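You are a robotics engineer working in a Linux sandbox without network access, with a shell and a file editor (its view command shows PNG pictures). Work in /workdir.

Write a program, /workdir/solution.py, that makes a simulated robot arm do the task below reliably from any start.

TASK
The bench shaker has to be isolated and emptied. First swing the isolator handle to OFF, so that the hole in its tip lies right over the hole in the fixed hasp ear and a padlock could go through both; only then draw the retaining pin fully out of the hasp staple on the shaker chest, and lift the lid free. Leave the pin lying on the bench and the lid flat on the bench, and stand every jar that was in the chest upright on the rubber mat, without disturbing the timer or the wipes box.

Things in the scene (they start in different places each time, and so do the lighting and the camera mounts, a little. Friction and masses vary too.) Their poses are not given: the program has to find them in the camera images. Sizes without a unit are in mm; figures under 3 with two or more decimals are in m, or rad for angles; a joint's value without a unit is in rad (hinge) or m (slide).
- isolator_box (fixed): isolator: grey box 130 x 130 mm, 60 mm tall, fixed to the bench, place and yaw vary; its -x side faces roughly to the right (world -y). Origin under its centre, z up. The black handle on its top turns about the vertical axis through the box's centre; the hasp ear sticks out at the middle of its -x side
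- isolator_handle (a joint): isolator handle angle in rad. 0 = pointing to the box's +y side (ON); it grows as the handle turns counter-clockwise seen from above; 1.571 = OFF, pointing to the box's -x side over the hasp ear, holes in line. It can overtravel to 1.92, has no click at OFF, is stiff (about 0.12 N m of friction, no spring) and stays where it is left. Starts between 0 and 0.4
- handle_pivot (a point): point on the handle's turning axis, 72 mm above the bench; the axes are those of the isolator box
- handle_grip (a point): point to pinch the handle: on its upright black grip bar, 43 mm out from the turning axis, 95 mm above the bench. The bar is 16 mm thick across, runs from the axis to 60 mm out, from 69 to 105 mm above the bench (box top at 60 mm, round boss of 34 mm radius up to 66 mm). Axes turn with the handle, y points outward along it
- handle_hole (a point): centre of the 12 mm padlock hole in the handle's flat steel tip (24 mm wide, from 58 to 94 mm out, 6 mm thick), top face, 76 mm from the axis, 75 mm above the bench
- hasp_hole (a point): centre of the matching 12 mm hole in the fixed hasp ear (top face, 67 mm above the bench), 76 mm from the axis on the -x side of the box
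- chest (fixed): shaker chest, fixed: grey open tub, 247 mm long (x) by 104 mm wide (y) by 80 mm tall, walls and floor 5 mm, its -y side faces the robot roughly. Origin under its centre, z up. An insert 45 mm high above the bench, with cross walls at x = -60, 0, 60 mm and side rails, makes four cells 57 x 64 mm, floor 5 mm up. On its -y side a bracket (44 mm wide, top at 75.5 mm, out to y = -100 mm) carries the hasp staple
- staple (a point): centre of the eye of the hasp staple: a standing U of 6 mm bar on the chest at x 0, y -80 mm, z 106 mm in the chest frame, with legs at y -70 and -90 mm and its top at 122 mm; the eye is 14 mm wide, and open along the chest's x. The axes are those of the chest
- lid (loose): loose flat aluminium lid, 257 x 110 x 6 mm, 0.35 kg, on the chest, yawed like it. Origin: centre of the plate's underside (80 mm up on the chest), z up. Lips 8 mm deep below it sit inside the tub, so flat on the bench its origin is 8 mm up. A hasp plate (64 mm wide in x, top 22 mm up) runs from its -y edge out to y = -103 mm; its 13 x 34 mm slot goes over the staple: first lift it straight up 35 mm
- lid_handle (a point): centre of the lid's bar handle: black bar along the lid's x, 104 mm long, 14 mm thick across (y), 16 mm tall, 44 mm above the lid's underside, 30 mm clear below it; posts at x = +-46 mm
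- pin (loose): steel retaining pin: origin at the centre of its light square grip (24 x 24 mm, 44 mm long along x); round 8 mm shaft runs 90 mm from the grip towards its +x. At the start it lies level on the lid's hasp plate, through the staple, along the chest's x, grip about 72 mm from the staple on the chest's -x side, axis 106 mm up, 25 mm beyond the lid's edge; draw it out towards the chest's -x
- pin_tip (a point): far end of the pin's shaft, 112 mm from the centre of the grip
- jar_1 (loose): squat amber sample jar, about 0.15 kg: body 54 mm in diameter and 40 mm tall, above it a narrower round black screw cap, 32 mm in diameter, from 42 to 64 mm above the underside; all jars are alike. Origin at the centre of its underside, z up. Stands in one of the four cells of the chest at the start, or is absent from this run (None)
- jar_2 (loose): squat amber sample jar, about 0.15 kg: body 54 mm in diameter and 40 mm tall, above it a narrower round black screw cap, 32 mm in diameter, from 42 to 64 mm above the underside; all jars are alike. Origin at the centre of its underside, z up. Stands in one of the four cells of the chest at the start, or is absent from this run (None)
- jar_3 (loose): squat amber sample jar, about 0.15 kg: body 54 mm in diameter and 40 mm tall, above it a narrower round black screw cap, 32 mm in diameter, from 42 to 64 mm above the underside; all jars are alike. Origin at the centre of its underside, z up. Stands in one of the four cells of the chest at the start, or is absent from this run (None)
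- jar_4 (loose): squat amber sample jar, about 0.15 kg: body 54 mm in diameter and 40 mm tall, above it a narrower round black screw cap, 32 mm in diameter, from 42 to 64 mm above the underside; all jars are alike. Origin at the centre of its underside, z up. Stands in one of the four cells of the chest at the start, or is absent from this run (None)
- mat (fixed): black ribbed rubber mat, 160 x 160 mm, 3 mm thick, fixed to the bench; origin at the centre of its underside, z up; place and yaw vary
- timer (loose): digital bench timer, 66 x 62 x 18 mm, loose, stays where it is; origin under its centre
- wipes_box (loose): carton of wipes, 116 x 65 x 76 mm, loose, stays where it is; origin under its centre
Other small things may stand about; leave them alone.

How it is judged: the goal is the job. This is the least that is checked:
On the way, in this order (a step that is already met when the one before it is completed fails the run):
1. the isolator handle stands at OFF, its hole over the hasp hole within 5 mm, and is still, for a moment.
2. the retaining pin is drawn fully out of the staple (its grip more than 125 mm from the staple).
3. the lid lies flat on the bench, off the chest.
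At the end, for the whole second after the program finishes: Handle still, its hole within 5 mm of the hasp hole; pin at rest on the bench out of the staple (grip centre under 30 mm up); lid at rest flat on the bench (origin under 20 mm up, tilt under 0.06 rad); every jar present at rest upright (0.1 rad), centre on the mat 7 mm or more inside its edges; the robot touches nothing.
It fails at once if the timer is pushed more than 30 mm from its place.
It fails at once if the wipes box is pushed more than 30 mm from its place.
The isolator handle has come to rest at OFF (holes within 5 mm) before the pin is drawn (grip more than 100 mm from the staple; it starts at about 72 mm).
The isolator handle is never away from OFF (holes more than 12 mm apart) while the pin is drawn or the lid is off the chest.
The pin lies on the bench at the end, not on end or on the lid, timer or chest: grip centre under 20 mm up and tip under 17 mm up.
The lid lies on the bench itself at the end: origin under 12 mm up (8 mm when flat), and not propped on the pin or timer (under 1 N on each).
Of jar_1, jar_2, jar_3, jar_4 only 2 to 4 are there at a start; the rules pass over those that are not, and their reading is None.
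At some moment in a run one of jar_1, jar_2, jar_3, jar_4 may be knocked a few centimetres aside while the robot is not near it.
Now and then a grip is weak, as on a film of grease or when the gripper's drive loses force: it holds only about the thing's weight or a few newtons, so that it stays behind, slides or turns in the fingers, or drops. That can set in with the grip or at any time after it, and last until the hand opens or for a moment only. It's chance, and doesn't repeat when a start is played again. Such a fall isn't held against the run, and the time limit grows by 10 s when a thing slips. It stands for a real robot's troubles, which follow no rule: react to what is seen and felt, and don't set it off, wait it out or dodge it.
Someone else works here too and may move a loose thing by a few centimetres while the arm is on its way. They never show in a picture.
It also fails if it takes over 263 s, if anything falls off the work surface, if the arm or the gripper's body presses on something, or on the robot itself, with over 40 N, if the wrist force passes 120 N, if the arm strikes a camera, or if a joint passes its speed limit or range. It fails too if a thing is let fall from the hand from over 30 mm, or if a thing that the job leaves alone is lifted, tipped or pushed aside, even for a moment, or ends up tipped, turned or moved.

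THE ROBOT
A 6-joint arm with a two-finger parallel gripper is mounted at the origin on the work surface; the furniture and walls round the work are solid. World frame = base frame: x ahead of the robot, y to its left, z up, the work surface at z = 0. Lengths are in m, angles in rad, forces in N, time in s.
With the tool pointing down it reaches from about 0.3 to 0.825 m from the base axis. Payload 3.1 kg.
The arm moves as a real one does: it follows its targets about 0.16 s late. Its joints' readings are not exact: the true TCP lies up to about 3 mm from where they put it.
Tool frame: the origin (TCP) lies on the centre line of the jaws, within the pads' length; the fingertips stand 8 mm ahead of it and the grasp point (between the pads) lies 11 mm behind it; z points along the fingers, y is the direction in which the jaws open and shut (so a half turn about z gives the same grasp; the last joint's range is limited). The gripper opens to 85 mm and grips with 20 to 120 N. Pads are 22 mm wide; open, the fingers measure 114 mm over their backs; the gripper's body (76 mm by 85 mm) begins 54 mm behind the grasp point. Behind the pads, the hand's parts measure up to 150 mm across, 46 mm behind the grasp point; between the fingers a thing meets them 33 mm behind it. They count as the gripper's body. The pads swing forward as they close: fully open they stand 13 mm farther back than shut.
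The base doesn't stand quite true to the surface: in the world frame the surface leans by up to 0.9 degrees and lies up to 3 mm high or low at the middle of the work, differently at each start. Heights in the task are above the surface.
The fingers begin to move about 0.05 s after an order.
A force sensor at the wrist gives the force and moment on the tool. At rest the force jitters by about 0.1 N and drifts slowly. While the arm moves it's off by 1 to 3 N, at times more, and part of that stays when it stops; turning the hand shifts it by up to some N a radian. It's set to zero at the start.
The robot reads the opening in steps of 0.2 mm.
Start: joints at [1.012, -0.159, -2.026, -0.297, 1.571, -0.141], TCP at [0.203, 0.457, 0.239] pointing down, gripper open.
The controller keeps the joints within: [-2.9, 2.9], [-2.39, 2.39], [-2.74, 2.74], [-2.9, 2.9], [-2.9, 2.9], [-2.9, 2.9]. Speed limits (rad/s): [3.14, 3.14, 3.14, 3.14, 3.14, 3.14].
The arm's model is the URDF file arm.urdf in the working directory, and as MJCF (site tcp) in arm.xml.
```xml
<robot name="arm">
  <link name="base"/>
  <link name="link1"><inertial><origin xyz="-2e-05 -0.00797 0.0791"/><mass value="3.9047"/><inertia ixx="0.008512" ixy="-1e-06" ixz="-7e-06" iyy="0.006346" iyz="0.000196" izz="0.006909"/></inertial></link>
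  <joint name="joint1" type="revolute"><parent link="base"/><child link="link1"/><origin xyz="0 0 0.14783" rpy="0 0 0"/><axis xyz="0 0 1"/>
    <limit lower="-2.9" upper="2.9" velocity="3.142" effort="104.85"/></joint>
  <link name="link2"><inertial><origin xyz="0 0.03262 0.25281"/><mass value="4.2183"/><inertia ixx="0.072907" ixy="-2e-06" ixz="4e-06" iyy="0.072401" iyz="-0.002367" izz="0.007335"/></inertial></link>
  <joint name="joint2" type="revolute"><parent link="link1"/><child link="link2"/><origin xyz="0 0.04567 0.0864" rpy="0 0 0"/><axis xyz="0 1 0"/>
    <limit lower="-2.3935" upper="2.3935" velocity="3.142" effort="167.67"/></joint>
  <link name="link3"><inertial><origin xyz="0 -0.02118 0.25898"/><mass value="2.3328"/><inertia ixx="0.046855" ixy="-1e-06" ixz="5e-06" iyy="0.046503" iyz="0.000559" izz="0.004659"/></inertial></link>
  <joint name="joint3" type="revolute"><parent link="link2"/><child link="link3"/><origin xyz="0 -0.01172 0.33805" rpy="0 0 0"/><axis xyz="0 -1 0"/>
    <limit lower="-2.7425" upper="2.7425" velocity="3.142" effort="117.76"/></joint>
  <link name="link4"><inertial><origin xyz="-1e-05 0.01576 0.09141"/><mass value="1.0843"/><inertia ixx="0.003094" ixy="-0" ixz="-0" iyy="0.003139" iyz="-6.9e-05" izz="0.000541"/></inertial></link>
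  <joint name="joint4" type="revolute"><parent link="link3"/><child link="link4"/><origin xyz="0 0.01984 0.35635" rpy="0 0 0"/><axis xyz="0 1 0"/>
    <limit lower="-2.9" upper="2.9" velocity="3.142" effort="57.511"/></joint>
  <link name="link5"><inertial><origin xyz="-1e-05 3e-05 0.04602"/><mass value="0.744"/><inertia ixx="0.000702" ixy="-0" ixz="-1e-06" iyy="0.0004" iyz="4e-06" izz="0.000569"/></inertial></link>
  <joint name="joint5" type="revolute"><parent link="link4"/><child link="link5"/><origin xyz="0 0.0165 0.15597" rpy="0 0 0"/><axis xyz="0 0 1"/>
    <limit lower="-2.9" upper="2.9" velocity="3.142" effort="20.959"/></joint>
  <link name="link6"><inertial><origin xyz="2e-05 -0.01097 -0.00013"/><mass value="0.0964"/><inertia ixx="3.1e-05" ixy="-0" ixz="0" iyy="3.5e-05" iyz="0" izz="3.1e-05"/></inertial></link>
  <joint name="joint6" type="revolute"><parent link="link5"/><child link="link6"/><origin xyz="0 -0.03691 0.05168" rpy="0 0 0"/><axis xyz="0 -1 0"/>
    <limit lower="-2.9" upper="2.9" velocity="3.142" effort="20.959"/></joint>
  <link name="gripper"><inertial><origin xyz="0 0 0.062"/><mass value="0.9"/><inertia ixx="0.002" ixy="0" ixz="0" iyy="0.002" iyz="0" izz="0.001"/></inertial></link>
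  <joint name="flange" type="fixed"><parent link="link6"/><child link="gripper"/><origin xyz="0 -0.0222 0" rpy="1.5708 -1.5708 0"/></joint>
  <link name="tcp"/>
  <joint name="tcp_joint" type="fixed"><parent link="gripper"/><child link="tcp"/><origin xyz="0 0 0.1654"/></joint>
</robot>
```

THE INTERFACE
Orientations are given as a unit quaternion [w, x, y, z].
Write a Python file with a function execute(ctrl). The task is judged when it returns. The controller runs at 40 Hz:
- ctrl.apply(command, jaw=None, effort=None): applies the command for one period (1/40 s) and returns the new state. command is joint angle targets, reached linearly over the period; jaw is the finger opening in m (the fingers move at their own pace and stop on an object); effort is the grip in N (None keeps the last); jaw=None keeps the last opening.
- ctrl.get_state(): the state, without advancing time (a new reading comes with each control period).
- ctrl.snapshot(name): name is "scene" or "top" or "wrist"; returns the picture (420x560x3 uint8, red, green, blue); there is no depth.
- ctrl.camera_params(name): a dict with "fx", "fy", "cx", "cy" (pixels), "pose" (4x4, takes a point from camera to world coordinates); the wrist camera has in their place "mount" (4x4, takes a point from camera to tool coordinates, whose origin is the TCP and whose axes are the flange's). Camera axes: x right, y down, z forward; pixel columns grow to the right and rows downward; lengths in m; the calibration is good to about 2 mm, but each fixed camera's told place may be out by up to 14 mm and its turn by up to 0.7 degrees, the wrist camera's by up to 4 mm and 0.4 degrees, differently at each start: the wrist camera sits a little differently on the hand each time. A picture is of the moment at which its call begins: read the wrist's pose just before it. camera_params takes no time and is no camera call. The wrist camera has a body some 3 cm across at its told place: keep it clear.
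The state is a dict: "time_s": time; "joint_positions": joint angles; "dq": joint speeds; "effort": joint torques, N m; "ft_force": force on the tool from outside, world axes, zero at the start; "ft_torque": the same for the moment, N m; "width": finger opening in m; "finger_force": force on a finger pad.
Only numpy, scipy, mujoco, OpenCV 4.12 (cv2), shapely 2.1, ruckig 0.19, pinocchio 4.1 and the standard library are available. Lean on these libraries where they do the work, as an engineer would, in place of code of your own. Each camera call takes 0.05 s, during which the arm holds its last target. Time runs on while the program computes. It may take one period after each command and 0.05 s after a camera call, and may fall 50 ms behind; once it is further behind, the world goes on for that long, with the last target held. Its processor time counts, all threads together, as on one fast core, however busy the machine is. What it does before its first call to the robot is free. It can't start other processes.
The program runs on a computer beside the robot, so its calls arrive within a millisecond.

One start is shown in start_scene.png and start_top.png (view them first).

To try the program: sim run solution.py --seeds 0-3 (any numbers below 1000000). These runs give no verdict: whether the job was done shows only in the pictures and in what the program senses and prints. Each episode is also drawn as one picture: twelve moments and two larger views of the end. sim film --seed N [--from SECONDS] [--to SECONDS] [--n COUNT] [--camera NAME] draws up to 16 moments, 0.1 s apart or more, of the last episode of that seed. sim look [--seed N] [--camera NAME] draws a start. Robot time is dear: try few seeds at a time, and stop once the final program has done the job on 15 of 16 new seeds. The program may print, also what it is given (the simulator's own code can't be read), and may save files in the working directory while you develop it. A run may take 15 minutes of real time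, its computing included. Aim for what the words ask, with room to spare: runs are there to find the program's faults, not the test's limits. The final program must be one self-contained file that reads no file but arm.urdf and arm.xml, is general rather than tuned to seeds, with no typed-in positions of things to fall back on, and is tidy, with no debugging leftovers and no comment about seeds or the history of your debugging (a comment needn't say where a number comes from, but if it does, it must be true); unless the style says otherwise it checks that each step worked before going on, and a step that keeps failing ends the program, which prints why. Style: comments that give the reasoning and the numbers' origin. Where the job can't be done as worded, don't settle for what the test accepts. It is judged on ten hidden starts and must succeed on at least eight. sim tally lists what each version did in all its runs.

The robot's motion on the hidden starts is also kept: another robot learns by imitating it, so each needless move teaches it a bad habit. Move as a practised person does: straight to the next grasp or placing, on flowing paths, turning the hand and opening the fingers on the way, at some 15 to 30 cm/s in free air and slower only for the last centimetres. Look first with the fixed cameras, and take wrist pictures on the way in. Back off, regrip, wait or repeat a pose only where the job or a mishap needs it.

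```bash
cd /workdir; ls -la; cat arm.xml; sim --help; nproc; python -V
```

View /workdir/start_scene.png

View /workdir/start_top.png

```text
total 604
drwxr-xr-x  3 agent agent   4096 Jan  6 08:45 .
drwxr-xr-x 23 root  root    4096 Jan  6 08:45 ..
-rw-r--r--  1 agent agent   3044 Jan  1  1970 arm.urdf
-rw-r--r--  1 agent agent   2083 Jan  1  1970 arm.xml
drwxr-xr-x  2 agent agent   4096 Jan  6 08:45 pics
-rw-r--r--  1 agent agent 365503 Jan  1  1970 start_scene.png
-rw-r--r--  1 agent agent 226389 Jan  1  1970 start_top.png
<mujoco model="arm">
  <compiler angle="radian" eulerseq="XYZ"/>
  <worldbody>
    <body name="link1" pos="0 0 0.14783" euler="0 0 0">
      <joint name="joint1" axis="0 0 1" range="-2.9 2.9" armature="0.502"/>
      <inertial pos="-2e-05 -0.00797 0.0791" mass="3.9047" fullinertia="0.008512 0.006346 0.006909 -1e-06 -7e-06 0.000196"/>
      <body name="link2" pos="0 0.04567 0.0864" euler="0 0 0">
        <joint name="joint2" axis="0 1 0" range="-2.3935 2.3935" armature="0.965"/>
        <inertial pos="0 0.03262 0.25281" mass="4.2183" fullinertia="0.072907 0.072401 0.007335 -2e-06 4e-06 -0.002367"/>
        <body name="link3" pos="0 -0.01172 0.33805" euler="0 0 0">
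          <joint name="joint3" axis="0 -1 0" range="-2.7425 2.7425" armature="0.447"/>
          <inertial pos="0 -0.02118 0.25898" mass="2.3328" fullinertia="0.046855 0.046503 0.004659 -1e-06 5e-06 0.000559"/>
          <body name="link4" pos="0 0.01984 0.35635" euler="0 0 0">
            <joint name="joint4" axis="0 1 0" range="-2.9 2.9" armature="0.0941"/>
            <inertial pos="-1e-05 0.01576 0.09141" mass="1.0843" fullinertia="0.003094 0.003139 0.000541 -0 -0 -6.9e-05"/>
            <body name="link5" pos="0 0.0165 0.15597" euler="0 0 0">
              <joint name="joint5" axis="0 0 1" range="-2.9 2.9" armature="0.0243"/>
              <inertial pos="-1e-05 3e-05 0.04602" mass="0.744" fullinertia="0.000702 0.0004 0.000569 -0 -1e-06 4e-06"/>
              <body name="link6" pos="0 -0.03691 0.05168" euler="0 0 0">
                <joint name="joint6" axis="0 -1 0" range="-2.9 2.9" armature="0.018"/>
                <inertial pos="2e-05 -0.01097 -0.00013" mass="0.0964" fullinertia="3.1e-05 3.5e-05 3.1e-05 -0 0 0"/>
                <body name="gripper" pos="0 -0.0222 0" euler="1.5708 -1.5708 0">
                  <inertial pos="0 0 0.062" mass="0.9" diaginertia="0.002 0.002 0.001"/>
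                  <site name="tcp" pos="0 0 0.1654"/>
                </body>
              </body>
            </body>
          </body>
        </body>
      </body>
    </body>
  </worldbody>
</mujoco>usage: sim [-h] {run,look,film,tally} ...

positional arguments:
  {run,look,film,tally}

options:
  -h, --help            show this help message and exit
4
Python 3.13.15
```

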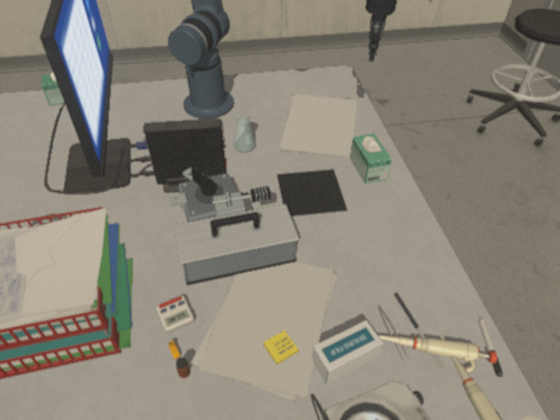

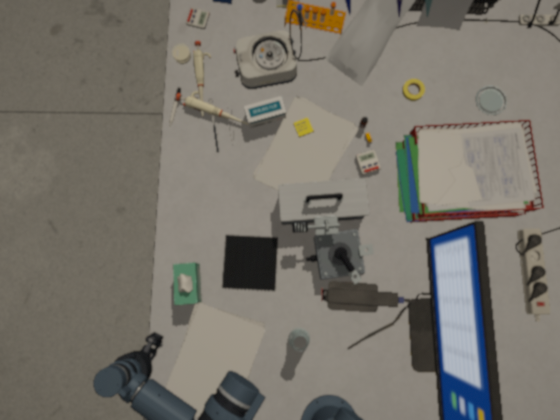

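```bash
cd /workdir; for c in run look film tally; do sim $c -h; done; sim look --seed 1; ls pics; python -c "
import cv2
for n,(a,b,c,d) in dict(scene=(100,310,120,400),top=(140,350,180,460)).items():
    i=cv2.imread(f'start_{n}.png');print(i.shape);cv2.imwrite(f'/tmp/{n}.png',cv2.resize(i[a:b,c:d],None,fx=4,fy=4,interpolation=cv2.INTER_CUBIC))"
```

View /tmp/scene.png

View /tmp/top.png

```text
usage: sim run [-h] [--seeds SEEDS] [--film] program

positional arguments:
  program

options:
  -h, --help     show this help message and exit
  --seeds SEEDS
  --film
usage: sim look [-h] [--seed SEED] [--camera CAMERA]

options:
  -h, --help       show this help message and exit
  --seed SEED
  --camera CAMERA
usage: sim film [-h] [--seed SEED] [--from START] [--to STOP] [--n N]
                [--camera CAMERA]

options:
  -h, --help       show this help message and exit
  --seed SEED
  --from START
  --to STOP
  --n N
  --camera CAMERA
usage: sim tally [-h] [program]

positional arguments:
  program

options:
  -h, --help  show this help message and exit
picture: /workdir/pics/look_1.png
look_1.png
(420, 560, 3)
(420, 560, 3)
```

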